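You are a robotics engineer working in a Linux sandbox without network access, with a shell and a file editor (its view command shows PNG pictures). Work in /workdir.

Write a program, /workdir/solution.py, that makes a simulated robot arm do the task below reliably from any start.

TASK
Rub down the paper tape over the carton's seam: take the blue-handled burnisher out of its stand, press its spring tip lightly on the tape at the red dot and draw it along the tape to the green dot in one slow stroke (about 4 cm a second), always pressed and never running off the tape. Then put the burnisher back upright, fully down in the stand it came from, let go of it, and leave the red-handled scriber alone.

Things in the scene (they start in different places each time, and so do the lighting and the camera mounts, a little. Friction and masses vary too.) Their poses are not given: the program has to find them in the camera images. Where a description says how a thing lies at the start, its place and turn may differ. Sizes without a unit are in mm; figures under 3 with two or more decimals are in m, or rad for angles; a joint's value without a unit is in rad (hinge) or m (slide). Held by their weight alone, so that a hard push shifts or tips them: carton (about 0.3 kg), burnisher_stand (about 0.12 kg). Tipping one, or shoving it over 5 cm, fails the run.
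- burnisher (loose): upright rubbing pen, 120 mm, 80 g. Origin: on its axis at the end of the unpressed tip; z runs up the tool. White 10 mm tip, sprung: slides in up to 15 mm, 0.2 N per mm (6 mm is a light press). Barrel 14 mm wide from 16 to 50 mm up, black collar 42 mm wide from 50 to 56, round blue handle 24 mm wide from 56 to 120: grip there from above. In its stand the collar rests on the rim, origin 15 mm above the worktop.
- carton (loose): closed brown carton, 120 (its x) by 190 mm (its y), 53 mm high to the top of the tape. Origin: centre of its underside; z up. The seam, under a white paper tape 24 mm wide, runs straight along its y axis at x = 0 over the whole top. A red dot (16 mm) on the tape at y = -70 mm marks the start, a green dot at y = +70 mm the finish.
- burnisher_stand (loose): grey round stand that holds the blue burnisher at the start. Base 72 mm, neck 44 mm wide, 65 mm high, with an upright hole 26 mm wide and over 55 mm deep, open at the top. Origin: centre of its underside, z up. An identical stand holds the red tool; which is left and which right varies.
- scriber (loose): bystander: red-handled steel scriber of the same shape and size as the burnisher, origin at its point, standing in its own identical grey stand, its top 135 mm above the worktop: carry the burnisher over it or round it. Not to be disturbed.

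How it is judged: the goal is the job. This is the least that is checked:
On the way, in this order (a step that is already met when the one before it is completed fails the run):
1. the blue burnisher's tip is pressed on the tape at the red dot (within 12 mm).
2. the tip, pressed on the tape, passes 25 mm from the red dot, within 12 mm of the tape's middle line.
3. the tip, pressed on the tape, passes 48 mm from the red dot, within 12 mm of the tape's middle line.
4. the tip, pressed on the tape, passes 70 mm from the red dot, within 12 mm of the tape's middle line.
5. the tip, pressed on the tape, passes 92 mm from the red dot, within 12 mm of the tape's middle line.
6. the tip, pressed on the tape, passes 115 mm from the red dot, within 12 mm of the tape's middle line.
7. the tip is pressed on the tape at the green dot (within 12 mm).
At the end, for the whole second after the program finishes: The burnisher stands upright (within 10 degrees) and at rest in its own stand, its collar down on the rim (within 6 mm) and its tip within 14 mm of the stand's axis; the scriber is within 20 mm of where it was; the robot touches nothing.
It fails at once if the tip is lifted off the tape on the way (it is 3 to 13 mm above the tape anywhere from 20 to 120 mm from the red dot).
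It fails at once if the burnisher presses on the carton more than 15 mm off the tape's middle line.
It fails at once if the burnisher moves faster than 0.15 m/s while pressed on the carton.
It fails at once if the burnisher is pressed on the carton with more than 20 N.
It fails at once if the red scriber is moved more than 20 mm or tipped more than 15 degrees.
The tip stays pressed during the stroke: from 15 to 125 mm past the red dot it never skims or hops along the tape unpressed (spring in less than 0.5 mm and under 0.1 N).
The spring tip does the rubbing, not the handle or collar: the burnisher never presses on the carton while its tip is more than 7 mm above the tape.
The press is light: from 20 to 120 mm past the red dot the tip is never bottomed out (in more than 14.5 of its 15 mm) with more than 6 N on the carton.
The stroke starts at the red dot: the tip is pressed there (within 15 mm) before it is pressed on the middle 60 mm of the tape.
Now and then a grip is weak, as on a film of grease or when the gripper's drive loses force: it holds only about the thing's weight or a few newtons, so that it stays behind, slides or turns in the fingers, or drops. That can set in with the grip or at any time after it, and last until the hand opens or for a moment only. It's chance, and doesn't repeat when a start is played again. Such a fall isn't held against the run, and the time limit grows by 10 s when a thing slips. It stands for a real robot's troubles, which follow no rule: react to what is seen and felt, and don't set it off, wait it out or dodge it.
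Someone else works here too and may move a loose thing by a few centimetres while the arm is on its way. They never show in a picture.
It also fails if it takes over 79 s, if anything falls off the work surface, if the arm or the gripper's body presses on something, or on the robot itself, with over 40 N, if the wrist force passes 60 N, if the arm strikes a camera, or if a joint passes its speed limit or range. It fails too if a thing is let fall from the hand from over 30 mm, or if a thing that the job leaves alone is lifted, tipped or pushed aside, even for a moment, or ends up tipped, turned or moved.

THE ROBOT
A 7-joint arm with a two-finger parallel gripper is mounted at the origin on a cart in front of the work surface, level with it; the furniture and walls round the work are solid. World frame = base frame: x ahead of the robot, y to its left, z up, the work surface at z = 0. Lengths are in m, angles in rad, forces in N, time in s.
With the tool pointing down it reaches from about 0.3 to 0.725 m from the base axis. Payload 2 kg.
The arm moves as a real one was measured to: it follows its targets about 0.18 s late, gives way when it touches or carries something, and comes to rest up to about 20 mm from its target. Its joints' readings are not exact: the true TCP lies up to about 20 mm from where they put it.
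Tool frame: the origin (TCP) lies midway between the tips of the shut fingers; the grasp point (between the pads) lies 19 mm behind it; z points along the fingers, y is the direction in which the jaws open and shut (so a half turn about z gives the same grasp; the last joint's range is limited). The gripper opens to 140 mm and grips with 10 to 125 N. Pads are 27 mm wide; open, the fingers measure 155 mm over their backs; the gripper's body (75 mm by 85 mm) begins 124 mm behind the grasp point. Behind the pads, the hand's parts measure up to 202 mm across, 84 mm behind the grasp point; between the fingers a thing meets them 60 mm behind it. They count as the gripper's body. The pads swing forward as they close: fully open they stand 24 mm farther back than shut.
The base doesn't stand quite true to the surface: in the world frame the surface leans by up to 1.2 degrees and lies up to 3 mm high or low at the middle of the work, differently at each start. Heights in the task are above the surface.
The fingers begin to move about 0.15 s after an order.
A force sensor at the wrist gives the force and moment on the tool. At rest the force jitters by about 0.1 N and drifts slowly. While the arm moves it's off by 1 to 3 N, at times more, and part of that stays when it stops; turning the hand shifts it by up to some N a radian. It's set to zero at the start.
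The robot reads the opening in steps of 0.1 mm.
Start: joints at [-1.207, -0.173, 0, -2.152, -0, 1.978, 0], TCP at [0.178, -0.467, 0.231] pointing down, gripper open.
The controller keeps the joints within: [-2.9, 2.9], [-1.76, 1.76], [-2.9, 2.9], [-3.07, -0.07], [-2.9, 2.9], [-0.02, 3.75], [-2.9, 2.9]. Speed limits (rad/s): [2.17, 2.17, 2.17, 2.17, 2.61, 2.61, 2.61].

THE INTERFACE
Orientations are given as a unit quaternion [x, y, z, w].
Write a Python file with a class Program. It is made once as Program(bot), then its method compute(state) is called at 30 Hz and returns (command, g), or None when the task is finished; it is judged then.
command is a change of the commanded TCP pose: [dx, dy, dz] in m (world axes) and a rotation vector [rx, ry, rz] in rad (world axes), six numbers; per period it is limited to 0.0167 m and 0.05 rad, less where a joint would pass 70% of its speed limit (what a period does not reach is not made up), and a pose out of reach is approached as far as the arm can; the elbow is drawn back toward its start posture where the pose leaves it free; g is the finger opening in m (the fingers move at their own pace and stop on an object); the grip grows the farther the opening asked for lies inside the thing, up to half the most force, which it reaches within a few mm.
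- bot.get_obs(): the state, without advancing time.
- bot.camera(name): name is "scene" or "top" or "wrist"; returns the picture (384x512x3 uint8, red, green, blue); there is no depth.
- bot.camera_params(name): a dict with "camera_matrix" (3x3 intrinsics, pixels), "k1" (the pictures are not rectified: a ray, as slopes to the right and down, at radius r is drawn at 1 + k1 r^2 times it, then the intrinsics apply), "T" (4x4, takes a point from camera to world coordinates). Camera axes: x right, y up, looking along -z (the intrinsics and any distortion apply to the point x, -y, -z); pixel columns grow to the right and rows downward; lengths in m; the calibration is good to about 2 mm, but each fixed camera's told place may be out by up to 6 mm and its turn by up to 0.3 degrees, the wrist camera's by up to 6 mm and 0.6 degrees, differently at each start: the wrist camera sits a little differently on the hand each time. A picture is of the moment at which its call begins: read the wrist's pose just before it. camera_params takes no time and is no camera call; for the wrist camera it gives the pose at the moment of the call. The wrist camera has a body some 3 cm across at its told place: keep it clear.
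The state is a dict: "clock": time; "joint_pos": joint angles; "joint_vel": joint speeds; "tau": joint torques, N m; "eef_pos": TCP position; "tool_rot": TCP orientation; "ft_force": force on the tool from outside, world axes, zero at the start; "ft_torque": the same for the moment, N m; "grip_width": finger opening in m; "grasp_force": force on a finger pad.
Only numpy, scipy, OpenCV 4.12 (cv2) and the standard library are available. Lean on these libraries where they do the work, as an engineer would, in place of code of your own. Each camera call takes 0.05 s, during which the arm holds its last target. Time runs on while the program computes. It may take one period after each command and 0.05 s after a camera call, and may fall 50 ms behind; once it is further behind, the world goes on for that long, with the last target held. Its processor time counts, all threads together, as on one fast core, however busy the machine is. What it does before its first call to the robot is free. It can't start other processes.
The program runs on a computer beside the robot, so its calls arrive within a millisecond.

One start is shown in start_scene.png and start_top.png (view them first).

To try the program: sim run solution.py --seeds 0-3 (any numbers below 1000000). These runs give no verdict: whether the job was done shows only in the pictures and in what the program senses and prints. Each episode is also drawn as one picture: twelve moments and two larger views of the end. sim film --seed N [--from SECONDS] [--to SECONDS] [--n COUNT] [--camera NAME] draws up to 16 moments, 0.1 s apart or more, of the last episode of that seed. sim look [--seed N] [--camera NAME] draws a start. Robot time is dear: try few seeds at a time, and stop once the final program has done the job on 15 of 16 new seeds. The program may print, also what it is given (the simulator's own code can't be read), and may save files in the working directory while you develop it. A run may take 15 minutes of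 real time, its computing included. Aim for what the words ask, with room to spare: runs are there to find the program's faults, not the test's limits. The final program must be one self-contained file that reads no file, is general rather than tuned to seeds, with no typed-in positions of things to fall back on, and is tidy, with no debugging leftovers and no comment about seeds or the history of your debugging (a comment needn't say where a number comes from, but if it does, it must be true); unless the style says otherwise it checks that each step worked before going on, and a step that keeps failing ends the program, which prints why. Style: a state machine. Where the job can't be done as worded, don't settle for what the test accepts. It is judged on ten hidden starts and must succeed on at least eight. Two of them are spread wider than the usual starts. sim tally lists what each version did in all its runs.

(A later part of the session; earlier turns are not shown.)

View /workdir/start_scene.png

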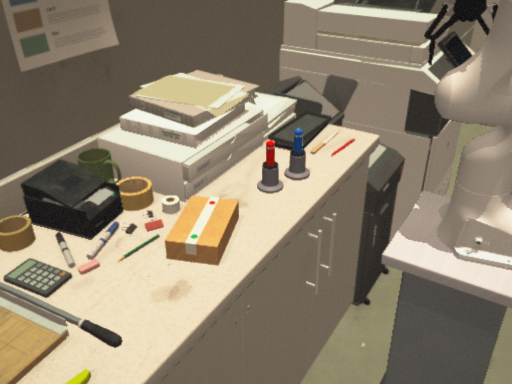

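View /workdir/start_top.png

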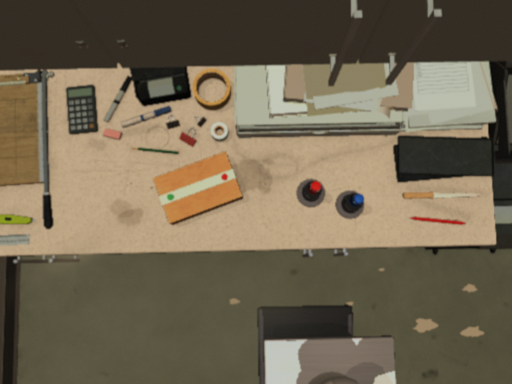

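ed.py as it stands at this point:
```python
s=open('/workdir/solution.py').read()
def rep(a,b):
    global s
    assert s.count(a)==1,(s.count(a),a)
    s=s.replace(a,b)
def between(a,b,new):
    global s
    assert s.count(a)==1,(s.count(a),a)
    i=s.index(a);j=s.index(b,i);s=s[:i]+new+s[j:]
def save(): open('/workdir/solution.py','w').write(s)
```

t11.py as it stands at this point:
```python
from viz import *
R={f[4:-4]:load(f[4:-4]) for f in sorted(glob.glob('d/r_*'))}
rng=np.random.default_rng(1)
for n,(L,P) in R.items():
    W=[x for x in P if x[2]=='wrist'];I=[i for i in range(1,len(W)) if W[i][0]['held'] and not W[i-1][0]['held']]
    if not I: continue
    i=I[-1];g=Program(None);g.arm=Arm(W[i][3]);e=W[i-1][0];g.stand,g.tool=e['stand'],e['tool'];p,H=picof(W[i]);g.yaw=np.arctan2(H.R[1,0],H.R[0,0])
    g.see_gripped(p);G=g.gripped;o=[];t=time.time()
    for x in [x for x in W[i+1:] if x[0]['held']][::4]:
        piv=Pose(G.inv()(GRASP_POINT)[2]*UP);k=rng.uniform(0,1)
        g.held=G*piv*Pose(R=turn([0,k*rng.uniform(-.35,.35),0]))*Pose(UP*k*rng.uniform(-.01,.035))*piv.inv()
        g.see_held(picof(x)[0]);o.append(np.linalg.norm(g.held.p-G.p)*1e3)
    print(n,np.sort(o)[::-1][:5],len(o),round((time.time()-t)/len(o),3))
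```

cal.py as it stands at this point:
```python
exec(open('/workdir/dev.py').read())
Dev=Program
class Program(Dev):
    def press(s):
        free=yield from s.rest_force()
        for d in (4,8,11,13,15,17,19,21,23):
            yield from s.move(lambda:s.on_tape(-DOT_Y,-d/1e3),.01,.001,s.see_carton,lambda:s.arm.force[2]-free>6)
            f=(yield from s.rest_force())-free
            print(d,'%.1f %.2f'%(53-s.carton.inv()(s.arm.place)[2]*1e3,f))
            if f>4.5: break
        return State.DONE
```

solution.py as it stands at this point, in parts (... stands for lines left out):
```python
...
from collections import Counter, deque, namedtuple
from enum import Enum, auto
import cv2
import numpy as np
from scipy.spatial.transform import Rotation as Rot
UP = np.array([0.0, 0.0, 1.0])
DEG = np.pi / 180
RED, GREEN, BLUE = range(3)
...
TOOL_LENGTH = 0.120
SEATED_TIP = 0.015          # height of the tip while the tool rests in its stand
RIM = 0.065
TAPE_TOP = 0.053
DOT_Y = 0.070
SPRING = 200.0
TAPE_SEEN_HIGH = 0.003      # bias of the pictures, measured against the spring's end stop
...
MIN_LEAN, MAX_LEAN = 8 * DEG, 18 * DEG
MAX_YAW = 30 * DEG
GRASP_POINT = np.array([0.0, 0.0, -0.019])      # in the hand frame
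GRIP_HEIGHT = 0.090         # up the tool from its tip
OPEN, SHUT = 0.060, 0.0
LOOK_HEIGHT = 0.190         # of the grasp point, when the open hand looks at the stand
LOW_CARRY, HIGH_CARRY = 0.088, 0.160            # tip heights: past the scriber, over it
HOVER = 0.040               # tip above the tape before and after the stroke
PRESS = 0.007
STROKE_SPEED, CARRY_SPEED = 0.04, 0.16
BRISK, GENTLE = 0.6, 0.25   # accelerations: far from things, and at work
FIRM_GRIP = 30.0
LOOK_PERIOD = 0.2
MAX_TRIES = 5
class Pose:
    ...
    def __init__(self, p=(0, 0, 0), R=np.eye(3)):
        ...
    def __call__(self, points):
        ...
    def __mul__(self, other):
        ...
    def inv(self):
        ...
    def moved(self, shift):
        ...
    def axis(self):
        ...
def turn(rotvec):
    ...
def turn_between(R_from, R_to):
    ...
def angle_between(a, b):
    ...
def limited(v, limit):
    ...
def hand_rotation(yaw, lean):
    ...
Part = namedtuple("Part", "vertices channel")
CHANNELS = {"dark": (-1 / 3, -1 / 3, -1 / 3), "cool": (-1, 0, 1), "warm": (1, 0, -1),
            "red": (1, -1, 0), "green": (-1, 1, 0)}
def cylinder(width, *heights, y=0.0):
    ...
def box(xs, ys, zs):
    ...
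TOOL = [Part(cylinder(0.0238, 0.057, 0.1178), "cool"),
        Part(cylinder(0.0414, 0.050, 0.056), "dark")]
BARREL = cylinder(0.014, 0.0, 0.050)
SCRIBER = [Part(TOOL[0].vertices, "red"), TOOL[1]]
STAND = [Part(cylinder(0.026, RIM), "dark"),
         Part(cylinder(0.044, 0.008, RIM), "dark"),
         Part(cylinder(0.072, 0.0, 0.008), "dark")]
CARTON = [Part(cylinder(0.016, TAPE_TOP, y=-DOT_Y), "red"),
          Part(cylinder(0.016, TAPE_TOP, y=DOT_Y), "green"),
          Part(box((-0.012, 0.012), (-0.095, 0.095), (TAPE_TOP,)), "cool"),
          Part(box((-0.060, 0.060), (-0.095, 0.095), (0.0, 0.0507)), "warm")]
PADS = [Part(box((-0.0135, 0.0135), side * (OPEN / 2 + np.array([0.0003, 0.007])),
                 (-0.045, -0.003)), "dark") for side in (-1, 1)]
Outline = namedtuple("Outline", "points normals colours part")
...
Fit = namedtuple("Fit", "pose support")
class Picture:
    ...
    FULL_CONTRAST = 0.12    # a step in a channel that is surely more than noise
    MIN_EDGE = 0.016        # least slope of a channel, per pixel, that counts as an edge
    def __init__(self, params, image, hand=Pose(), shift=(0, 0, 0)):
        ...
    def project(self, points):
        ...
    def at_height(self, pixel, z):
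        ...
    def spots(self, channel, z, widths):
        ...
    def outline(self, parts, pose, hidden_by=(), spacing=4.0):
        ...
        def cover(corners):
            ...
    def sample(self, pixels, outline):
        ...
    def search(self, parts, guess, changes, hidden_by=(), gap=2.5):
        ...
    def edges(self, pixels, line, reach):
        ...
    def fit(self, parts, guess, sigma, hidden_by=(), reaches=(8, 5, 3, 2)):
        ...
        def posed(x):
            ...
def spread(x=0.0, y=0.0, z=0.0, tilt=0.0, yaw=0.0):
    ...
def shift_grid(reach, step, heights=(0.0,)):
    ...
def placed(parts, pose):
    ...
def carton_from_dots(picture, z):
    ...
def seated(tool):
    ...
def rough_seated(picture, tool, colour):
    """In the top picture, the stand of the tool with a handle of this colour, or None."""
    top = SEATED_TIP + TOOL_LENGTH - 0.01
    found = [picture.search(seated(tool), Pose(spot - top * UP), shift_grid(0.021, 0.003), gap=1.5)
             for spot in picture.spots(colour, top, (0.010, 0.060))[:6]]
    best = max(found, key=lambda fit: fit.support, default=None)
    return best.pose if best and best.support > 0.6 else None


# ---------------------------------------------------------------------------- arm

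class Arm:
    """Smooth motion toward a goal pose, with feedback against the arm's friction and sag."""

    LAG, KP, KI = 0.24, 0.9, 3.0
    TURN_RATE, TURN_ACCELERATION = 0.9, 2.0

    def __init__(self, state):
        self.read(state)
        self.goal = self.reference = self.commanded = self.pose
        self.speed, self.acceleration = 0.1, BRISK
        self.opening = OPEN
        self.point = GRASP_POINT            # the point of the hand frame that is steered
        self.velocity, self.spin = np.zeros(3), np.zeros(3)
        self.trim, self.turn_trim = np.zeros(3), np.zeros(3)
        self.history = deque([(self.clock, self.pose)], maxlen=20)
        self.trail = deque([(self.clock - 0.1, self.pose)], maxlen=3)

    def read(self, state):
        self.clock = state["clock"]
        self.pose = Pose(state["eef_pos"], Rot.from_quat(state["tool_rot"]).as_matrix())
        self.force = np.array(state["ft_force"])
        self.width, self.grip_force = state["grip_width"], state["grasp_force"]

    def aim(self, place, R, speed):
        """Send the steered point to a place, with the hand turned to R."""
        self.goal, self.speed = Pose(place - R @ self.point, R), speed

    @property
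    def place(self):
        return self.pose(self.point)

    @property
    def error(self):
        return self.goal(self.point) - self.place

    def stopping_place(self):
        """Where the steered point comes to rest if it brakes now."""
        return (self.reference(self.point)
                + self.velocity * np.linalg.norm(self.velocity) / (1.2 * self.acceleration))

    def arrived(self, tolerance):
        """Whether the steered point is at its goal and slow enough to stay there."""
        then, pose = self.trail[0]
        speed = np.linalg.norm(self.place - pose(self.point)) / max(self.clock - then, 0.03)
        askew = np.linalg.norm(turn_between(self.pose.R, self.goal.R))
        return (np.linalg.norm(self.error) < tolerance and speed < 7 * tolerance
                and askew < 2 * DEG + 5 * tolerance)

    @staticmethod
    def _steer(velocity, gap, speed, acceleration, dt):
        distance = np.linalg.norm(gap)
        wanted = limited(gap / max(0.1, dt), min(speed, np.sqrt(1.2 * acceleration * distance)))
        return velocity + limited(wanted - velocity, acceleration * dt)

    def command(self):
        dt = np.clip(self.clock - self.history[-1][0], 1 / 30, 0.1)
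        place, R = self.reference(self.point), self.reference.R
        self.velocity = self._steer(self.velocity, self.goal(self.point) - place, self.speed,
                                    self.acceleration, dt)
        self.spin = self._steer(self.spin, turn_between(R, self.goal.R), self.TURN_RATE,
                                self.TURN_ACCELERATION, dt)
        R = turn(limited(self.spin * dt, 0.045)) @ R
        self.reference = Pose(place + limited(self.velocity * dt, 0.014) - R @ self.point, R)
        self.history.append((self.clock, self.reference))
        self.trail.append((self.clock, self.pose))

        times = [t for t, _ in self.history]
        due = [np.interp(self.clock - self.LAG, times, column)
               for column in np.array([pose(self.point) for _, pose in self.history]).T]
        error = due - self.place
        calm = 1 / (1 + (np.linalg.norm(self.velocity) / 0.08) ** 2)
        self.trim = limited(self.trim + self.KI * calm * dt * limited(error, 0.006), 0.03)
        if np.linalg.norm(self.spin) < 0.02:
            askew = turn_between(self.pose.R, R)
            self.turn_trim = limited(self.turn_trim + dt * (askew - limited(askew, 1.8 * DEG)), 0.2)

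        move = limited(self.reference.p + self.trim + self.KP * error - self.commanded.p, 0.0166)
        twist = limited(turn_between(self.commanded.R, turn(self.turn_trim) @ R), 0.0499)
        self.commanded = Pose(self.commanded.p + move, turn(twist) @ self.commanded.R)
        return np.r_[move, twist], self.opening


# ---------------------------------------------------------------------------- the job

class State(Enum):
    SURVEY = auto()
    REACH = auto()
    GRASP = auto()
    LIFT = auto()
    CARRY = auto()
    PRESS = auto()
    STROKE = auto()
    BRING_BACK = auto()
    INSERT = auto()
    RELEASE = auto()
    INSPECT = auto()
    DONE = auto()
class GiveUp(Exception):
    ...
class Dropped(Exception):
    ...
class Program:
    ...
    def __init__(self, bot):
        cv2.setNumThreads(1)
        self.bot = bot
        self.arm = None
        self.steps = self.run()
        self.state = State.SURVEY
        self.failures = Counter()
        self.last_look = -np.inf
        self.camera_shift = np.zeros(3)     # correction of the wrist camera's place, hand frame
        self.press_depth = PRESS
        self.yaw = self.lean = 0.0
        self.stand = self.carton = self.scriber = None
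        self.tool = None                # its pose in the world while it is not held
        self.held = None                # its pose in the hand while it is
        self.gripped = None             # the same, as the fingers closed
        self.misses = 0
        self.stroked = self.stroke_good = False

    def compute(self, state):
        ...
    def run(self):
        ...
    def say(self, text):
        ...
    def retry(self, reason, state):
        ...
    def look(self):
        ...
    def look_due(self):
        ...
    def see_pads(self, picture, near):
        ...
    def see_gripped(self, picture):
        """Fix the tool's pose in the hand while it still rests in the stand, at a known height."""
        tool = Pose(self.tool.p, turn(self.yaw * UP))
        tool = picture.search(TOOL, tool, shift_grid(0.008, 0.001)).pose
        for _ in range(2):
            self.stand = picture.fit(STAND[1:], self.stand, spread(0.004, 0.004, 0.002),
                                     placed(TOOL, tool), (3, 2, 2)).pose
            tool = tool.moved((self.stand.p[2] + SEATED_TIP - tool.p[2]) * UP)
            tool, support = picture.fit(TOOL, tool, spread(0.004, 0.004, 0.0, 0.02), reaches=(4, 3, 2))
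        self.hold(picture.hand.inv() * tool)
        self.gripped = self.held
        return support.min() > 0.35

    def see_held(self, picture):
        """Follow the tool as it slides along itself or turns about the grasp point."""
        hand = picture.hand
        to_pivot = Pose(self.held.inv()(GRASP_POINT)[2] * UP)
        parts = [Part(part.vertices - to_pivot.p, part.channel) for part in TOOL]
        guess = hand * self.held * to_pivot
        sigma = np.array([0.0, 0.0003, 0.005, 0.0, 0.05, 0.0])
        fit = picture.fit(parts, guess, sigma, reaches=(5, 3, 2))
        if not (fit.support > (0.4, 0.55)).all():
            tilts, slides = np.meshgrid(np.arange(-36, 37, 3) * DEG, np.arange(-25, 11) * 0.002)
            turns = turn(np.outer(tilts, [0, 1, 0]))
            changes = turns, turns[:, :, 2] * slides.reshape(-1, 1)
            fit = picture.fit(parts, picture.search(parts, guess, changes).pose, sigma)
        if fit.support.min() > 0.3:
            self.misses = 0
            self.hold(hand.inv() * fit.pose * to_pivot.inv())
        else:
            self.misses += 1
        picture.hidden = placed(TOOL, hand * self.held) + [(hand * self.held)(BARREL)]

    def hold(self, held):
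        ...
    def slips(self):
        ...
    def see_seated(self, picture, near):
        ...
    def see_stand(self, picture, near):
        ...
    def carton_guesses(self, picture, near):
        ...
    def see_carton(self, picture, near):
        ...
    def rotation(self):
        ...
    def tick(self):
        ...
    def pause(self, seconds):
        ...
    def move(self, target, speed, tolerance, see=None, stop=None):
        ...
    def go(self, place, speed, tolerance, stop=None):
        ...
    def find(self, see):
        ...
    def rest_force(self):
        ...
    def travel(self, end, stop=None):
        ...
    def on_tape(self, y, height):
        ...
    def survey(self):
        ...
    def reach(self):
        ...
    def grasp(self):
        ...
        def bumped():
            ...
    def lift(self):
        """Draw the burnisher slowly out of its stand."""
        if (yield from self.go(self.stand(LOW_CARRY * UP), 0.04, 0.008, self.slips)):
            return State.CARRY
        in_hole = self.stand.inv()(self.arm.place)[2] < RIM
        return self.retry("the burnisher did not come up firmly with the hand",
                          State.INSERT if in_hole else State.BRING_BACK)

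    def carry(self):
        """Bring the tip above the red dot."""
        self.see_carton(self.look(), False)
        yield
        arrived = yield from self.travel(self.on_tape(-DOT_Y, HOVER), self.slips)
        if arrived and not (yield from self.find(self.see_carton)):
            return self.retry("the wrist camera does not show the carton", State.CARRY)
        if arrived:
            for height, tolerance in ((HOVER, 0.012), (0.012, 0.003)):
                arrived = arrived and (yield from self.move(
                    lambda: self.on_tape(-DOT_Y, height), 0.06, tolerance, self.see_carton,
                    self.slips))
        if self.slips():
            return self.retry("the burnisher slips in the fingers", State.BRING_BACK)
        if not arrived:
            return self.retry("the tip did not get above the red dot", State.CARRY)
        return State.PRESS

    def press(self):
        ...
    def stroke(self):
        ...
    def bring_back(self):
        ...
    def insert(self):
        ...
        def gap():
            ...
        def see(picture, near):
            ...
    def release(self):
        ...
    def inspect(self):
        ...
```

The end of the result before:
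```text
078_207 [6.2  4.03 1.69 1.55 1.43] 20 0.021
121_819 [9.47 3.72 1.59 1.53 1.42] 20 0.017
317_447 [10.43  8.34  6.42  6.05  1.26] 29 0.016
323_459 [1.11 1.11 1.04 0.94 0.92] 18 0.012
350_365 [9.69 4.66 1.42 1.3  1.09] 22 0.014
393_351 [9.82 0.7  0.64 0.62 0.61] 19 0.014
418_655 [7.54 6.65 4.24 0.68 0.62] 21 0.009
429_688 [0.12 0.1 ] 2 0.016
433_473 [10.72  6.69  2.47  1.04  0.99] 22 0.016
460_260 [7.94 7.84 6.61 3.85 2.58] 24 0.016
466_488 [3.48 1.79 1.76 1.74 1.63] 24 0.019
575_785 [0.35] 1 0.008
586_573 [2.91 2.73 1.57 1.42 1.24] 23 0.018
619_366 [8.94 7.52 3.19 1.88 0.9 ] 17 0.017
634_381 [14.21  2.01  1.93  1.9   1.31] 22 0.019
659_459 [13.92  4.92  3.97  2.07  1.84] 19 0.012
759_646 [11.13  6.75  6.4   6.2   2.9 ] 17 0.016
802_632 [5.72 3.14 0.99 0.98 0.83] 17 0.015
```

```bash
cd /workdir; python3 - <<'E'
from ed import *
between("        if not (fit.support > (0.4, 0.55)).all():","        if fit.support.min() > 0.3",'''        if not fit.support.sum() > 0.88 * self.grip_support:
            tilts, slides = np.meshgrid(np.arange(-36, 37, 2) * DEG, np.arange(-25, 11) * 0.002)
            turns = turn(np.outer(tilts, [0, 1, 0]))
            changes = turns, turns[:, :, 2] * slides.reshape(-1, 1)
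            anew = picture.fit(parts, picture.search(parts, guess, changes).pose, sigma)
            fit = max(fit, anew, key=lambda f: np.nansum(f.support))
''')
rep("        self.gripped = self.held\n","        self.gripped, self.grip_support = self.held, support.sum()\n")
rep("        self.misses = 0\n        self.stroked","        self.grip_support = 0.0         # how well its outline showed then\n        self.misses = 0                 # pictures in a row that did not show the held tool\n        self.stroked")
save()
E
OMP_NUM_THREADS=1 python3 t11.py
```

```text
078_207 [1.69 1.43 0.96 0.89 0.78] 20 0.025
121_819 [1.59 1.53 1.42 1.27 1.25] 20 0.018
317_447 [8.34 6.42 6.05 0.59 0.55] 29 0.016
323_459 [1.57 1.47 1.11 1.04 0.92] 18 0.015
350_365 [2.14 1.42 1.13 1.09 0.85] 22 0.017
393_351 [1.92 1.6  0.89 0.78 0.7 ] 19 0.016
418_655 [7.54 6.65 4.24 0.72 0.68] 21 0.008
429_688 [0.14 0.12] 2 0.014
433_473 [2.23 0.99 0.99 0.99 0.96] 22 0.013
460_260 [7.94 6.61 3.85 1.75 1.74] 24 0.012
466_488 [3.48 1.76 1.74 1.63 1.49] 24 0.017
575_785 [0.35] 1 0.005
586_573 [2.91 2.73 1.57 1.54 1.52] 23 0.018
619_366 [3.19 1.88 0.97 0.9  0.84] 17 0.02
634_381 [2.45 1.93 1.89 1.78 1.58] 22 0.017
659_459 [4.92 3.97 2.53 0.68 0.58] 19 0.009
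759_646 [6.75 6.4  6.2  2.9  1.53] 17 0.011
802_632 [5.72 4.   3.14 1.28 0.83] 17 0.013
```

```bash
cd /workdir; python3 - <<'E'
from ed import *
rep("            self.misses = 0\n            self.hold(hand","            self.misses = 0\n            self.grip_support = max(0.99 * self.grip_support, fit.support.sum())\n            self.hold(hand")
rep("# how well its outline showed then","# how well its outline has been showing")
save()
E
OMP_NUM_THREADS=1 python3 t11.py | awk '{print $2,$3,$4}' | tr '\n' ' '
cat > inj.py <<'E'
exec(open('/workdir/dev.py').read())
Dev=Program
class Program(Dev):
    lifts=0;prev=None;carries=0;t=0;moved=False
    def compute(s,st):
        n=s.state.name;st=dict(st)
        if n!=s.prev:
            s.t=st['clock']; s.lifts+=n=='LIFT'; s.carries+=n=='CARRY'
            if n=='BRING_BACK' and s.stroked and not s.moved: s.moved=True; s.stand=s.stand.moved([.02,-.03,0]); print('INJ stand belief shifted')
        s.prev=n
        loose=s.lifts==1 and n in('LIFT','INSERT')
        s.fake=60. if loose else 10. if n=='CARRY' and s.carries==1 and st['clock']-s.t>2.6 else None
        if s.arm is not None and not hasattr(s,'rd'):
            s.rd=s.arm.read
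            def read(x):
                s.rd(x)
                if s.fake is not None: s.arm.grip_force=s.fake
            s.arm.read=read
        r=super().compute(st)
        if r and loose: r=(r[0],.0245)
        return r
E
sim run inj.py --seeds 0,105 | grep -v drawn
```

```text
[1.69 1.43 0.96 [1.59 1.53 1.42 [0.59 0.55 0.53 [1.57 1.47 1.11 [2.14 1.42 1.13 [1.92 1.6 0.89 [6.65 0.72 0.68 [0.14 0.12] 2 [2.23 0.99 0.99 [6.61 3.85 1.75 [1.76 1.74 1.63 [0.35] 1 0.007 [1.57 1.54 1.52 [3.19 1.88 0.97 [2.45 1.93 1.89 [2.53 0.68 0.58 [2.9 1.53 1.1 [5.72 4. 1.28 seed 0: ran (56.35 s)
  peaks (forces smoothed over 0.04 s; joint_speed as a share of its limit): {'wrist_N': 3.21, 'joint_speed': 0.29}
  printed:
      0.0 s  SURVEY
    id 586_573
      0.1 s  REACH
      2.4 s  GRASP
      6.2 s  LIFT
      6.7 s  the burnisher did not come up firmly with the hand
      6.7 s  INSERT
      6.9 s  RELEASE
      7.8 s  INSPECT
      8.8 s  GRASP
     12.0 s  LIFT
     13.9 s  CARRY
     16.6 s  the burnisher slips in the fingers
     16.6 s  BRING_BACK
     21.8 s  INSERT
     24.2 s  RELEASE
     25.1 s  INSPECT
     26.4 s  GRASP
     29.4 s  LIFT
     31.3 s  CARRY
     37.0 s  PRESS
     38.9 s  pressing with 1.0 N
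     38.9 s  STROKE
     43.0 s  stroke: spring in 6.2 to 8.9 mm, at most 2.8 mm off the middle, 2.0 mm from green
     43.9 s  BRING_BACK
    INJ stand belief shifted
     50.4 s  INSERT
     52.8 s  RELEASE
     53.7 s  INSPECT
     55.0 s  done: the tape is rubbed down and the burnisher is back in its stand
    shift [-3.7  1.2  3.3]
seed 105: ran (58.83 s)
  peaks (forces smoothed over 0.04 s; joint_speed as a share of its limit): {'wrist_N': 3.36, 'joint_speed': 0.25}; upsets: ['carton was moved 29 mm at 36.8 s']
  printed:
      0.0 s  SURVEY
    id 575_785
      0.1 s  REACH
      2.5 s  GRASP
      6.0 s  LIFT
      6.5 s  the burnisher did not come up firmly with the hand
      6.5 s  INSERT
      6.7 s  RELEASE
      7.6 s  INSPECT
      8.7 s  GRASP
     11.8 s  LIFT
     13.7 s  CARRY
     16.4 s  the burnisher slips in the fingers
     16.4 s  BRING_BACK
     21.6 s  INSERT
     24.1 s  RELEASE
     25.0 s  INSPECT
     26.4 s  GRASP
     29.4 s  LIFT
     31.3 s  CARRY
     37.8 s  the tip did not get above the red dot
     37.8 s  CARRY
     39.0 s  PRESS
     40.5 s  pressing with 1.2 N
     40.5 s  STROKE
     44.6 s  stroke: spring in 5.9 to 8.5 mm, at most 2.7 mm off the middle, 1.2 mm from green
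     45.5 s  BRING_BACK
    INJ stand belief shifted
     52.9 s  INSERT
     55.3 s  RELEASE
     56.2 s  INSPECT
     57.5 s  done: the tape is rubbed down and the burnisher is back in its stand
    shift [1.1 5.  3. ]
2 run
```

```bash
cd /workdir; sed -i 's/(0.012, 0.003))/(0.020, 0.003))/' solution.py; awk 'length>100{print FILENAME": "FNR}' solution.py; cat solution.py
```

```text
solution.py: 508
solution.py: 567
solution.py: 680
solution.py: 781
solution.py: 782
"""Rub down the tape on a carton with the blue burnisher, then put it back in its stand.

The top camera gives rough places.  Everything exact is measured by the wrist camera, by
fitting outlines of the known shapes to edges in the picture.  The held burnisher and its
target are seen in the same picture, so errors of the joint readings cancel.  The hand leans
back toward the robot: that shows the tip to the camera and keeps the wrist away from the wall
cabinet.  Units are m, s, N and rad.
"""
from collections import Counter, deque, namedtuple
from enum import Enum, auto

import cv2
import numpy as np
from scipy.spatial.transform import Rotation as Rot

UP = np.array([0.0, 0.0, 1.0])
DEG = np.pi / 180
RED, GREEN, BLUE = range(3)

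# Sizes of the things.
TOOL_LENGTH = 0.120
SEATED_TIP = 0.015          # height of the tip while the tool rests in its stand
RIM = 0.065
TAPE_TOP = 0.053
DOT_Y = 0.070
SPRING = 200.0
TAPE_SEEN_HIGH = 0.003      # bias of the pictures, measured against the spring's end stop

# How the job is done.
MIN_LEAN, MAX_LEAN = 8 * DEG, 18 * DEG
MAX_YAW = 30 * DEG
GRASP_POINT = np.array([0.0, 0.0, -0.019])      # in the hand frame
GRIP_HEIGHT = 0.090         # up the tool from its tip
OPEN, SHUT = 0.060, 0.0
LOOK_HEIGHT = 0.190         # of the grasp point, when the open hand looks at the stand
LOW_CARRY, HIGH_CARRY = 0.088, 0.160            # tip heights: past the scriber, over it
HOVER = 0.040               # tip above the tape before and after the stroke
PRESS = 0.007
STROKE_SPEED, CARRY_SPEED = 0.04, 0.16
BRISK, GENTLE = 0.6, 0.25   # accelerations: far from things, and at work
FIRM_GRIP = 30.0
LOOK_PERIOD = 0.2
MAX_TRIES = 5


# ---------------------------------------------------------------------------- geometry

class Pose:
    """A rigid transform: rotation matrix R, position p."""

    def __init__(self, p=(0, 0, 0), R=np.eye(3)):
        self.p, self.R = np.array(p, float), np.array(R, float)

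    def __call__(self, points):
        return np.asarray(points) @ self.R.T + self.p

    def __mul__(self, other):
        return Pose(self(other.p), self.R @ other.R)

    def inv(self):
        return Pose(-self.p @ self.R, self.R.T)

    def moved(self, shift):
        return Pose(self.p + shift, self.R)

    @property
    def axis(self):
        return self.R[:, 2]


def turn(rotvec):
    return Rot.from_rotvec(rotvec).as_matrix()


def turn_between(R_from, R_to):
    return Rot.from_matrix(R_to @ R_from.T).as_rotvec()


def angle_between(a, b):
    return np.arctan2(np.linalg.norm(np.cross(a, b)), a @ b)


def limited(v, limit):
    return v * min(1.0, limit / max(np.linalg.norm(v), 1e-12))


def hand_rotation(yaw, lean):
    """Fingers down, jaws across the yaw direction, wrist leaning back against it."""
    return Rot.from_euler("ZYX", [yaw, -lean, np.pi]).as_matrix()


# ---------------------------------------------------------------------------- shapes

# A convex part and the picture channel in which it stands out from what is around it.
Part = namedtuple("Part", "vertices channel")

CHANNELS = {"dark": (-1 / 3, -1 / 3, -1 / 3), "cool": (-1, 0, 1), "warm": (1, 0, -1),
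            "red": (1, -1, 0), "green": (-1, 1, 0)}


def cylinder(width, *heights, y=0.0):
    a = np.linspace(0, 2 * np.pi, 36, endpoint=False)
    return np.vstack([np.c_[width / 2 * np.cos(a), y + width / 2 * np.sin(a), np.full(len(a), z)]
                      for z in heights])


def box(xs, ys, zs):
    return np.array([(x, y, z) for x in xs for y in ys for z in zs])


# Outlines as they show in pictures; parts are listed from front to back, as seen from above.
TOOL = [Part(cylinder(0.0238, 0.057, 0.1178), "cool"),
        Part(cylinder(0.0414, 0.050, 0.056), "dark")]
BARREL = cylinder(0.014, 0.0, 0.050)
SCRIBER = [Part(TOOL[0].vertices, "red"), TOOL[1]]
STAND = [Part(cylinder(0.026, RIM), "dark"),
         Part(cylinder(0.044, 0.008, RIM), "dark"),
         Part(cylinder(0.072, 0.0, 0.008), "dark")]
CARTON = [Part(cylinder(0.016, TAPE_TOP, y=-DOT_Y), "red"),
          Part(cylinder(0.016, TAPE_TOP, y=DOT_Y), "green"),
          Part(box((-0.012, 0.012), (-0.095, 0.095), (TAPE_TOP,)), "cool"),
          Part(box((-0.060, 0.060), (-0.095, 0.095), (0.0, 0.0507)), "warm")]
PADS = [Part(box((-0.0135, 0.0135), side * (OPEN / 2 + np.array([0.0003, 0.007])),
                 (-0.045, -0.003)), "dark") for side in (-1, 1)]


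# ---------------------------------------------------------------------------- vision

Outline = namedtuple("Outline", "points normals colours part")
# support: the share of the outline that is borne out by the picture; NaN for a hidden part.
Fit = namedtuple("Fit", "pose support")


class Picture:
    """One picture, scaled so that the worktop is white, with its camera model."""

    FULL_CONTRAST = 0.12    # a step in a channel that is surely more than noise
    MIN_EDGE = 0.016        # least slope of a channel, per pixel, that counts as an edge

    def __init__(self, params, image, hand=Pose(), shift=(0, 0, 0)):
        self.K = np.array(params["camera_matrix"], float)
        self.k1 = params["k1"]
        T = np.array(params["T"])
        self.hand = hand
        self.camera = Pose(T[:3, 3] + hand.R @ shift, T[:3, :3] * [1, -1, -1])
        self.hidden = []    # world vertices of convex things that hide what is behind them
        sample = image[::8, ::8].reshape(-1, 3)
        level = sample.sum(axis=1)
        white = np.median(sample[level >= np.percentile(level, 60)], axis=0)
        smooth = cv2.GaussianBlur(image.astype(np.float32), (3, 3), 0.6)
        self.rgb = cv2.transform(smooth, np.diag(1 / np.maximum(white, 1)))

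    def project(self, points):
        q = (points - self.camera.p) @ self.camera.R
        xy = q[..., :2] / np.maximum(q[..., 2:], 0.01)
        r2 = np.minimum((xy * xy).sum(axis=-1, keepdims=True), 1.5)
        return xy * (1 + self.k1 * r2) * np.diag(self.K)[:2] + self.K[:2, 2]

    def at_height(self, pixel, z):
        xy = cv2.undistortPoints(np.reshape(pixel, (1, 1, 2)).astype(float), self.K,
                                 np.array([self.k1, 0, 0, 0])).ravel()
        ray = self.camera.R @ np.r_[xy, 1.0]
        return self.camera.p + ray * (z - self.camera.p[2]) / ray[2]

    def spots(self, channel, z, widths):
        """Places, at height z, of strongly red, green or blue patches of a width in range."""
        own = self.rgb[..., channel]
        rest = np.maximum(self.rgb[..., channel - 1], self.rgb[..., channel - 2])
        mask = own - rest > (0.45, 0.25, 0.35)[channel] * (own + 0.15)
        _, _, stats, centres = cv2.connectedComponentsWithStats(mask.astype(np.uint8))
        found = []
        for (_, _, w, h, area), centre in zip(stats[1:], centres[1:]):
            if area >= 4 and area > 0.4 * w * h:
                place = self.at_height(centre, z)
                scale = (place - self.camera.p) @ self.camera.axis / self.K[0, 0]
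                if widths[0] < min(w, h) * scale and max(w, h) * scale < widths[1]:
                    found.append((area, place))
        return [place for _, place in sorted(found, key=lambda f: -f[0])]

    def outline(self, parts, pose, hidden_by=(), spacing=4.0):
        """Points of the visible outline (body frame), with outward normals in the picture."""
        covered = np.zeros(self.rgb.shape[:2], np.uint8)

        def cover(corners):
            polygon = np.round(corners).astype(np.int32)
            cv2.fillConvexPoly(covered, polygon, 1)
            cv2.polylines(covered, [polygon], True, 1, 5)

        for vertices in hidden_by:
            cover(cv2.convexHull(self.project(vertices).astype(np.float32))[:, 0])
        pieces = []
        for i, part in enumerate(parts):
            pixels = self.project(pose(part.vertices))
            ring = cv2.convexHull(pixels.astype(np.float32), returnPoints=False).ravel()
            ring = np.r_[ring, ring[0]]
            sides = np.diff(pixels[ring], axis=0)
            lengths = np.linalg.norm(sides, axis=1) + 1e-9
            ends = np.cumsum(lengths)
            along = np.arange(spacing / 2, min(ends[-1], 3000), spacing)
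            k = np.searchsorted(ends, along)
            back = ((ends[k] - along) / lengths[k])[:, None]
            points = back * part.vertices[ring[k]] + (1 - back) * part.vertices[ring[k + 1]]
            normals = sides[k][:, ::-1] * [1, -1] / lengths[k, None]
            u, v = np.round(self.project(pose(points))).astype(int).T
            seen = (u > 3) & (v > 3) & (u < covered.shape[1] - 4) & (v < covered.shape[0] - 4)
            seen[seen] = covered[v[seen], u[seen]] == 0
            n = seen.sum()
            pieces.append((points[seen], normals[seen], np.tile(CHANNELS[part.channel], (n, 1)),
                           np.full(n, i)))
            cover(pixels[ring])
        return Outline(*map(np.concatenate, zip(*pieces)))

    def sample(self, pixels, outline):
        """Each outline point's channel at pixels of shape (any, points, 2)."""
        rgb = cv2.remap(self.rgb, pixels.astype(np.float32), None, cv2.INTER_LINEAR,
                        borderMode=cv2.BORDER_REPLICATE)
        return np.einsum("kni,ni->kn", rgb, outline.colours.astype(np.float32))

    def search(self, parts, guess, changes, hidden_by=(), gap=2.5):
        """The best of the poses guess * change, by the contrast across its outline."""
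        line = self.outline(parts, guess, hidden_by, spacing=2.5 * gap)
        if len(line.points) == 0:
            return Fit(guess, 0.0)
        turns, shifts = changes
        pixels = self.project(guess(line.points @ turns.transpose(0, 2, 1) + shifts[:, None]))
        contrast = (self.sample(pixels - gap * line.normals, line)
                    - self.sample(pixels + gap * line.normals, line))
        score = np.clip(contrast / self.FULL_CONTRAST, -0.5, 1.0).mean(axis=1)
        best = np.argmax(score)
        return Fit(guess * Pose(shifts[best], turns[best]), score[best])

    def edges(self, pixels, line, reach):
        """Distance along each normal to the strongest edge of the right sense, and if found."""
        steps = np.arange(-reach - 1.5, reach + 1.6, 0.5)
        profile = self.sample(pixels + steps[:, None, None] * line.normals, line)
        slope = (profile[:-4] - profile[4:]) / 2
        k, n = np.argmax(slope[1:-1], axis=0) + 1, np.arange(len(pixels))
        before, peak, after = slope[k - 1, n], slope[k, n], slope[k + 1, n]
        found = (peak > self.MIN_EDGE) & (peak >= before) & (peak >= after)
        fine = (after - before) / np.maximum(4 * peak - 2 * before - 2 * after, 1e-6)
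        return steps[k + 2] + 0.5 * np.clip(fine, -1, 1), found

    def fit(self, parts, guess, sigma, hidden_by=(), reaches=(8, 5, 3, 2)):
        """Refine a pose on the edges.  sigma: how far it may shift and turn, in its own axes."""
        x = np.zeros(6)

        def posed(x):
            return guess * Pose(x[:3] * sigma[:3], turn(x[3:] * sigma[3:]))

        for reach in reaches:
            line = self.outline(parts, posed(x), hidden_by)
            if len(line.points) < 12:
                return Fit(guess, np.zeros(len(parts)))
            pixels = self.project(posed(x)(line.points))
            gaps, found = self.edges(pixels, line, reach)
            J = np.stack([((self.project(posed(x + 1e-3 * e)(line.points)) - pixels)
                           * line.normals).sum(axis=1) * 1e3 for e in np.eye(6)], axis=1)
            step = np.zeros(6)
            for scale in reach * np.array([1.0, 0.5, 0.25, 0.25]):
                weight = found / (1 + ((gaps - J @ step) / scale) ** 2) ** 2
                step = np.linalg.solve(J.T * weight @ J + np.eye(6), J.T * weight @ gaps - x)
            x = x + step
        agrees = found & (np.abs(gaps - J @ step) < 1.0)
        count = np.bincount(line.part, minlength=len(parts))
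        return Fit(posed(x), np.bincount(line.part, agrees, len(parts))
                   / np.where(count >= 8, count, np.nan))


def spread(x=0.0, y=0.0, z=0.0, tilt=0.0, yaw=0.0):
    return np.array([x, y, z, tilt, tilt, yaw])


def shift_grid(reach, step, heights=(0.0,)):
    span = np.arange(-reach, reach + step / 2, step)
    shifts = np.stack(np.meshgrid(span, span, heights), axis=-1).reshape(-1, 3)
    return np.broadcast_to(np.eye(3), (len(shifts), 3, 3)), shifts


def placed(parts, pose):
    return [pose(part.vertices) for part in parts]


def carton_from_dots(picture, z):
    """The carton whose red and green dots show in the picture, or None."""
    size = (0.004, 0.026)
    pairs = [(abs(np.linalg.norm(green - red) - 2 * DOT_Y), red, green)
             for red in picture.spots(RED, z + TAPE_TOP, size)
             for green in picture.spots(GREEN, z + TAPE_TOP, size)]
    error, red, green = min(pairs, key=lambda pair: pair[0], default=(np.inf, None, None))
    if error > 0.012:
        return None
    dx, dy, _ = green - red
    return Pose((red + green) / 2 - TAPE_TOP * UP, turn(np.arctan2(-dx, dy) * UP))


def seated(tool):
    """The parts of a tool and its stand as one body."""
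    return [Part(part.vertices + SEATED_TIP * UP, part.channel) for part in tool] + STAND[1:]


def rough_seated(picture, tool, colour):
    """In the top picture, the stand of the tool with a handle of this colour, or None."""
    top = SEATED_TIP + TOOL_LENGTH - 0.01
    found = [picture.search(seated(tool), Pose(spot - top * UP), shift_grid(0.021, 0.003), gap=1.5)
             for spot in picture.spots(colour, top, (0.010, 0.060))[:6]]
    best = max(found, key=lambda fit: fit.support, default=None)
    return best.pose if best and best.support > 0.6 else None


# ---------------------------------------------------------------------------- arm

class Arm:
    """Smooth motion toward a goal pose, with feedback against the arm's friction and sag."""

    LAG, KP, KI = 0.24, 0.9, 3.0
    TURN_RATE, TURN_ACCELERATION = 0.9, 2.0

    def __init__(self, state):
        self.read(state)
        self.goal = self.reference = self.commanded = self.pose
        self.speed, self.acceleration = 0.1, BRISK
        self.opening = OPEN
        self.point = GRASP_POINT            # the point of the hand frame that is steered
        self.velocity, self.spin = np.zeros(3), np.zeros(3)
        self.trim, self.turn_trim = np.zeros(3), np.zeros(3)
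        self.history = deque([(self.clock, self.pose)], maxlen=20)
        self.trail = deque([(self.clock - 0.1, self.pose)], maxlen=3)

    def read(self, state):
        self.clock = state["clock"]
        self.pose = Pose(state["eef_pos"], Rot.from_quat(state["tool_rot"]).as_matrix())
        self.force = np.array(state["ft_force"])
        self.width, self.grip_force = state["grip_width"], state["grasp_force"]

    def aim(self, place, R, speed):
        """Send the steered point to a place, with the hand turned to R."""
        self.goal, self.speed = Pose(place - R @ self.point, R), speed
< truncated lines 343-544 >
        """Whether the grip feels weak, or the tool is not where it was gripped."""
        ends = np.array([0 * UP, TOOL_LENGTH * UP])
        moved = np.linalg.norm(self.held(ends) - self.gripped(ends), axis=1).max()
        return moved > 0.005 or self.arm.grip_force < FIRM_GRIP or self.misses >= 3

    def see_seated(self, picture, near):
        """Find the burnisher standing in its stand, and both their poses."""
        tool, stand = self.tool, self.stand
        if not near:
            both, play = seated(TOOL), shift_grid(0.008, 0.001)
            guess = picture.search(both, stand, shift_grid(0.07, 0.0035), gap=3.5).pose
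            guess = Pose(picture.fit(both, guess, spread(0.01, 0.01, 0.01, 0.01)).pose.p)
            tool = picture.search(TOOL, guess.moved(SEATED_TIP * UP), play).pose
            stand = picture.search(STAND[1:], guess, play, placed(TOOL, tool)).pose
        tool = picture.fit(TOOL, tool, spread(0.004, 0.004, 0.002, 0.005), reaches=(5, 3, 2))
        stand = picture.fit(STAND[1:], stand, spread(0.004, 0.004, 0.002), placed(TOOL, tool.pose),
                            (3, 2, 2))
        if not (tool.support[0] > 0.35 and stand.support[-1] > 0.35):
            return False
        self.tool, self.stand = tool.pose, stand.pose
        return True

    def see_stand(self, picture, near):
        """Find the empty stand."""
        guess = self.stand
        if not near:
            guess = picture.search(STAND, guess, shift_grid(0.06, 0.003), picture.hidden).pose
        fit = picture.fit(STAND, guess, spread(0.004, 0.004, 0.002, 0.003), picture.hidden, (4, 3, 2))
        if not fit.support[-1] > 0.5:
            return False
        self.stand = fit.pose
        return True

    def carton_guesses(self, picture, near):
        if not near:
            yield carton_from_dots(picture, self.stand.p[2]) or self.carton
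            _, shifts = shift_grid(0.056, 0.007)
            turns = turn(np.outer(np.arange(-12, 13, 4) * DEG, UP))
            changes = np.repeat(turns, len(shifts), axis=0), np.tile(shifts, (len(turns), 1))
            yield picture.search(CARTON, self.carton, changes, picture.hidden, gap=6).pose
        yield self.carton

    def see_carton(self, picture, near):
        for guess in self.carton_guesses(picture, near):
            fit = picture.fit(CARTON, guess, spread(0.01, 0.01, 0.01, 0.02, 0.05), picture.hidden,
                              (5, 3, 2) if near else (10, 8, 5, 3, 2))
            dots = fit.support[:2][np.isfinite(fit.support[:2])]
            if fit.support[2:].min() > 0.5 and (dots.max() > 0.3 if len(dots) else near):
                self.carton = fit.pose
                return True
        return False

    # ------------------------------------------------------------------------ moving

    def rotation(self):
        """The hand's working turn, corrected if the tool has turned in the fingers."""
        R = hand_rotation(self.yaw, self.lean)
        if self.held is not None:
            askew = Rot.align_vectors(UP, R @ self.held.axis)[0].as_rotvec()
            R = turn(askew - limited(askew, 3 * DEG)) @ R
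        return R

    def tick(self):
        """Let one period pass, keeping an eye on the held tool."""
        if self.held is not None:
            if self.look_due():
                self.look()
            if self.arm.width < 0.012:
                raise Dropped
        yield

    def pause(self, seconds):
        end = self.arm.clock + seconds
        while self.arm.clock < end:
            yield from self.tick()

    def move(self, target, speed, tolerance, see=None, stop=None):
        """Bring the steered point to target(), which see(picture) keeps up to date.

        Returns whether it got there: not if stop() came true, see() lost its object, or the
        arm took too long.
        """
        arm = self.arm
        deadline = arm.clock + np.linalg.norm(target() - arm.place) / speed + 4.0
        while arm.clock < deadline:
            if see and self.look_due() and not see(self.look(), True):
                break
            arm.aim(target(), self.rotation(), speed)
            if stop and stop():
                break
            if arm.arrived(tolerance):
                return True
            yield from self.tick()
        return False

    def go(self, place, speed, tolerance, stop=None):
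        return self.move(lambda: place, speed, tolerance, stop=stop)

    def find(self, see):
        """Search for something anew; if it does not show, from a little higher up."""
        for _ in range(2):
            if see(self.look(), False):
                return True
            yield from self.go(self.arm.place + 0.02 * UP, 0.1, 0.008)
        return see(self.look(), False)

    def rest_force(self):
        samples = []
        for _ in range(6):
            yield from self.tick()
            samples.append(self.arm.force[2])
        return np.mean(samples)

    def travel(self, end, stop=None):
        """Carry the tip to a place: over the scriber if that stands near the way."""
        yield from self.go(self.arm.stopping_place(), CARRY_SPEED, 0.014)
        start = self.arm.place
        way = np.linspace(start, end, 50)[:, :2]
        over = (np.linalg.norm(way - self.scriber.p[:2], axis=1).min() < 0.075
                and np.linalg.norm(way[-1] - way[0]) > 0.02)
        z = self.stand.p[2] + (HIGH_CARRY if over else LOW_CARRY)
        for corner in way[[0, -1]] if over else way[:1]:
            if not (yield from self.go(np.r_[corner, z], CARRY_SPEED, 0.014, stop)):
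                return False
        return (yield from self.go(end, CARRY_SPEED, 0.008, stop))

    def on_tape(self, y, height):
        return self.carton([0, y, TAPE_TOP - TAPE_SEEN_HIGH + height])

    # ------------------------------------------------------------------------ states

    def survey(self):
        """Rough places from the top camera."""
        picture = Picture(self.bot.camera_params("top"), self.bot.camera("top"))
        self.carton = carton_from_dots(picture, 0.0)
        self.stand = rough_seated(picture, TOOL, BLUE)
        self.scriber = rough_seated(picture, SCRIBER, RED)
        self.arm.read(self.bot.get_obs())
        yield
        if None in (self.carton, self.stand, self.scriber):
            return self.retry("the top camera does not show the carton and both tools", State.SURVEY)
        across = self.carton.R[:, 0] * np.sign(self.carton.R[0, 0])
        self.yaw = np.clip(np.arctan2(across[1], across[0]), -MAX_YAW, MAX_YAW)
        # Close to its base the arm cannot fold enough for the full lean.
        nearest = min(np.linalg.norm(place[:2]) for place in
                      (self.stand.p, self.on_tape(-DOT_Y, 0), self.on_tape(DOT_Y, 0)))
        self.lean = np.interp(nearest, (0.39, 0.46), (MIN_LEAN, MAX_LEAN))
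        return State.REACH

    def reach(self):
        """Bring the open hand above the burnisher, and tie the rough places to the wrist camera."""
        rough = self.stand.p
        if not (yield from self.go(rough + (LOOK_HEIGHT + 0.02) * UP, 0.35, 0.012)):
            return self.retry("the hand did not get above the burnisher", State.REACH)
        self.arm.acceleration = GENTLE
        if not (yield from self.find(self.see_pads)):
            return self.retry("the wrist camera does not show the finger pads", State.REACH)
        yield
        if not (yield from self.find(self.see_seated)):
            return self.retry("the wrist camera does not show the burnisher", State.REACH)
        offset = limited(self.stand.p - rough, 0.03)
        self.carton, self.scriber = self.carton.moved(offset), self.scriber.moved(offset)
        return State.GRASP

    def grasp(self):
        """Lower the open hand round the handle, watching it all the way, and close."""
        arm = self.arm
        rest = arm.force

        def bumped():
            return np.linalg.norm(arm.force - rest) > 8

        for rise, speed, tolerance in ((0.06, 0.12, 0.006), (0.0, 0.08, 0.002)):
            if not (yield from self.move(lambda: self.tool((GRIP_HEIGHT + rise) * UP), speed,
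                                         tolerance, self.see_seated, bumped)):
                return self.retry("the open hand did not get round the handle", State.INSPECT)
        arm.opening = SHUT
        yield from self.pause(0.7)
        if not (self.see_gripped(self.look()) and 0.018 < arm.width < 0.028):
            return self.retry("the handle is not between the fingers", State.RELEASE)
        if arm.grip_force < FIRM_GRIP:
            return self.retry("the grip is weak", State.RELEASE)
        return State.LIFT

    def lift(self):
        """Draw the burnisher slowly out of its stand."""
        if (yield from self.go(self.stand(LOW_CARRY * UP), 0.04, 0.008, self.slips)):
            return State.CARRY
        in_hole = self.stand.inv()(self.arm.place)[2] < RIM
        return self.retry("the burnisher did not come up firmly with the hand",
                          State.INSERT if in_hole else State.BRING_BACK)

    def carry(self):
        """Bring the tip above the red dot."""
        self.see_carton(self.look(), False)
        yield
        arrived = yield from self.travel(self.on_tape(-DOT_Y, HOVER), self.slips)
        if arrived and not (yield from self.find(self.see_carton)):
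            return self.retry("the wrist camera does not show the carton", State.CARRY)
        if arrived:
            for height, tolerance in ((HOVER, 0.012), (0.020, 0.003)):
                arrived = arrived and (yield from self.move(
                    lambda: self.on_tape(-DOT_Y, height), 0.06, tolerance, self.see_carton,
                    self.slips))
        if self.slips():
            return self.retry("the burnisher slips in the fingers", State.BRING_BACK)
        if not arrived:
            return self.retry("the tip did not get above the red dot", State.CARRY)
        return State.PRESS

    def press(self):
        """Press to the depth the pictures give, and check the press by its force at rest."""
        free = yield from self.rest_force()
        if not (yield from self.move(lambda: self.on_tape(-DOT_Y, -self.press_depth), 0.025, 0.002,
                                     self.see_carton,
                                     lambda: self.slips() or self.arm.force[2] - free > 5)):
            return self.retry("the tip did not get down on the red dot", State.CARRY)
        force = (yield from self.rest_force()) - free
        self.say(f"pressing with {force:.1f} N")
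        if not 0.6 < force < 2.6:
            self.press_depth += 0.0015 * np.sign(SPRING * PRESS - force)
            return self.retry("the press is too faint or too hard", State.CARRY)
        return State.STROKE

    def stroke(self):
        """One steady stroke to the green dot.  A slip on the way is made up for, not stopped at."""
        arm = self.arm
        start = arm.clock
        depths, offsets = [], []
        while arm.clock - start < 2 * DOT_Y / STROKE_SPEED + 0.6:
            if self.look_due():
                picture = self.look()
                if not self.see_carton(picture, True):
                    self.see_carton(picture, False)
            y = min(-DOT_Y + STROKE_SPEED * (arm.clock - start), DOT_Y)
            arm.aim(self.on_tape(y, -self.press_depth), arm.goal.R, 1.4 * STROKE_SPEED)
            offset, y, height = (arm.place - self.on_tape(0, 0)) @ self.carton.R
            offsets.append(abs(offset))
            depths.append(-height)
            yield from self.tick()
        self.stroked = True
        self.say(f"stroke: spring in {min(depths) * 1e3:.1f} to {max(depths) * 1e3:.1f} mm, at most "
                 f"{max(offsets) * 1e3:.1f} mm off the middle, {abs(y - DOT_Y) * 1e3:.1f} mm from green")
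        self.stroke_good = (min(depths) > 0.001 and max(depths) < 0.014 and max(offsets) < 0.010
                            and abs(y - DOT_Y) < 0.008)
        yield from self.go(self.on_tape(DOT_Y, HOVER), 0.06, 0.012)
        return State.BRING_BACK

    def bring_back(self):
        """Bring the tip above the stand's hole."""
        if not (yield from self.travel(self.stand(LOW_CARRY * UP))):
            return self.retry("the tip did not get back to the stand", State.BRING_BACK)
        if not (yield from self.find(self.see_stand)):
            return self.retry("the wrist camera does not show the empty stand", State.BRING_BACK)
        for height, tolerance in ((LOW_CARRY, 0.01), (RIM + 0.010, 0.0025)):
            if not (yield from self.move(lambda: self.stand(height * UP), 0.06, tolerance,
                                         self.see_stand)):
                return self.retry("the tip did not get above the hole", State.BRING_BACK)
        return State.INSERT

    def insert(self):
        """Lower the burnisher until its collar meets the rim."""
        arm = self.arm
        free = arm.force[2]

        def gap():
            return self.stand.inv()(arm.place)[2] - SEATED_TIP

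        def see(picture, near):
            self.see_stand(picture, near)
            return True     # the hole guides the barrel if the stand is hidden

        for speed, until in ((0.035, 0.014), (0.012, 0.0)):
            yield from self.move(lambda: self.stand((SEATED_TIP - 0.003) * UP), speed, 0.001, see,
                                 lambda: gap() < until or arm.force[2] - free > 4)
        if gap() > 0.005:
            yield from self.go(np.r_[arm.place[:2], self.stand.p[2] + LOW_CARRY], 0.04, 0.008)
            return self.retry("the burnisher did not go down into the stand", State.BRING_BACK)
        return State.RELEASE

    def release(self):
        """Ease the fingers off, then open them."""
        arm = self.arm
        self.held, self.misses, arm.point = None, 0, GRASP_POINT
        arm.aim(arm.place, arm.goal.R, 0.05)
        for opening in np.linspace(max(arm.width - 0.003, 0), arm.width + 0.006, 12):
            arm.opening = min(opening, OPEN)
            yield
        arm.opening = OPEN
        yield from self.pause(0.5)
        if arm.width < OPEN - 0.005:
            return self.retry("the fingers did not open", State.RELEASE)
        return State.INSPECT

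    def inspect(self):
        """Raise the empty hand and see that the burnisher stands in its stand."""
        z = self.stand.p[2] + LOOK_HEIGHT
        for place in (self.arm.place, self.stand.p):
            if not (yield from self.go(np.r_[place[:2], z], 0.1, 0.01)):
                return self.retry("the empty hand did not get clear", State.INSPECT)
        if not (yield from self.find(self.see_seated)):
            return self.retry("the burnisher is not in its stand", State.INSPECT)
        x, y, z = self.stand.inv()(self.tool.p)
        if not self.stroked:
            return State.GRASP
        if np.hypot(x, y) > 0.010 or z > SEATED_TIP + 0.005:
            return self.retry("the burnisher is not fully down in its stand", State.INSPECT)
        return State.DONE
```

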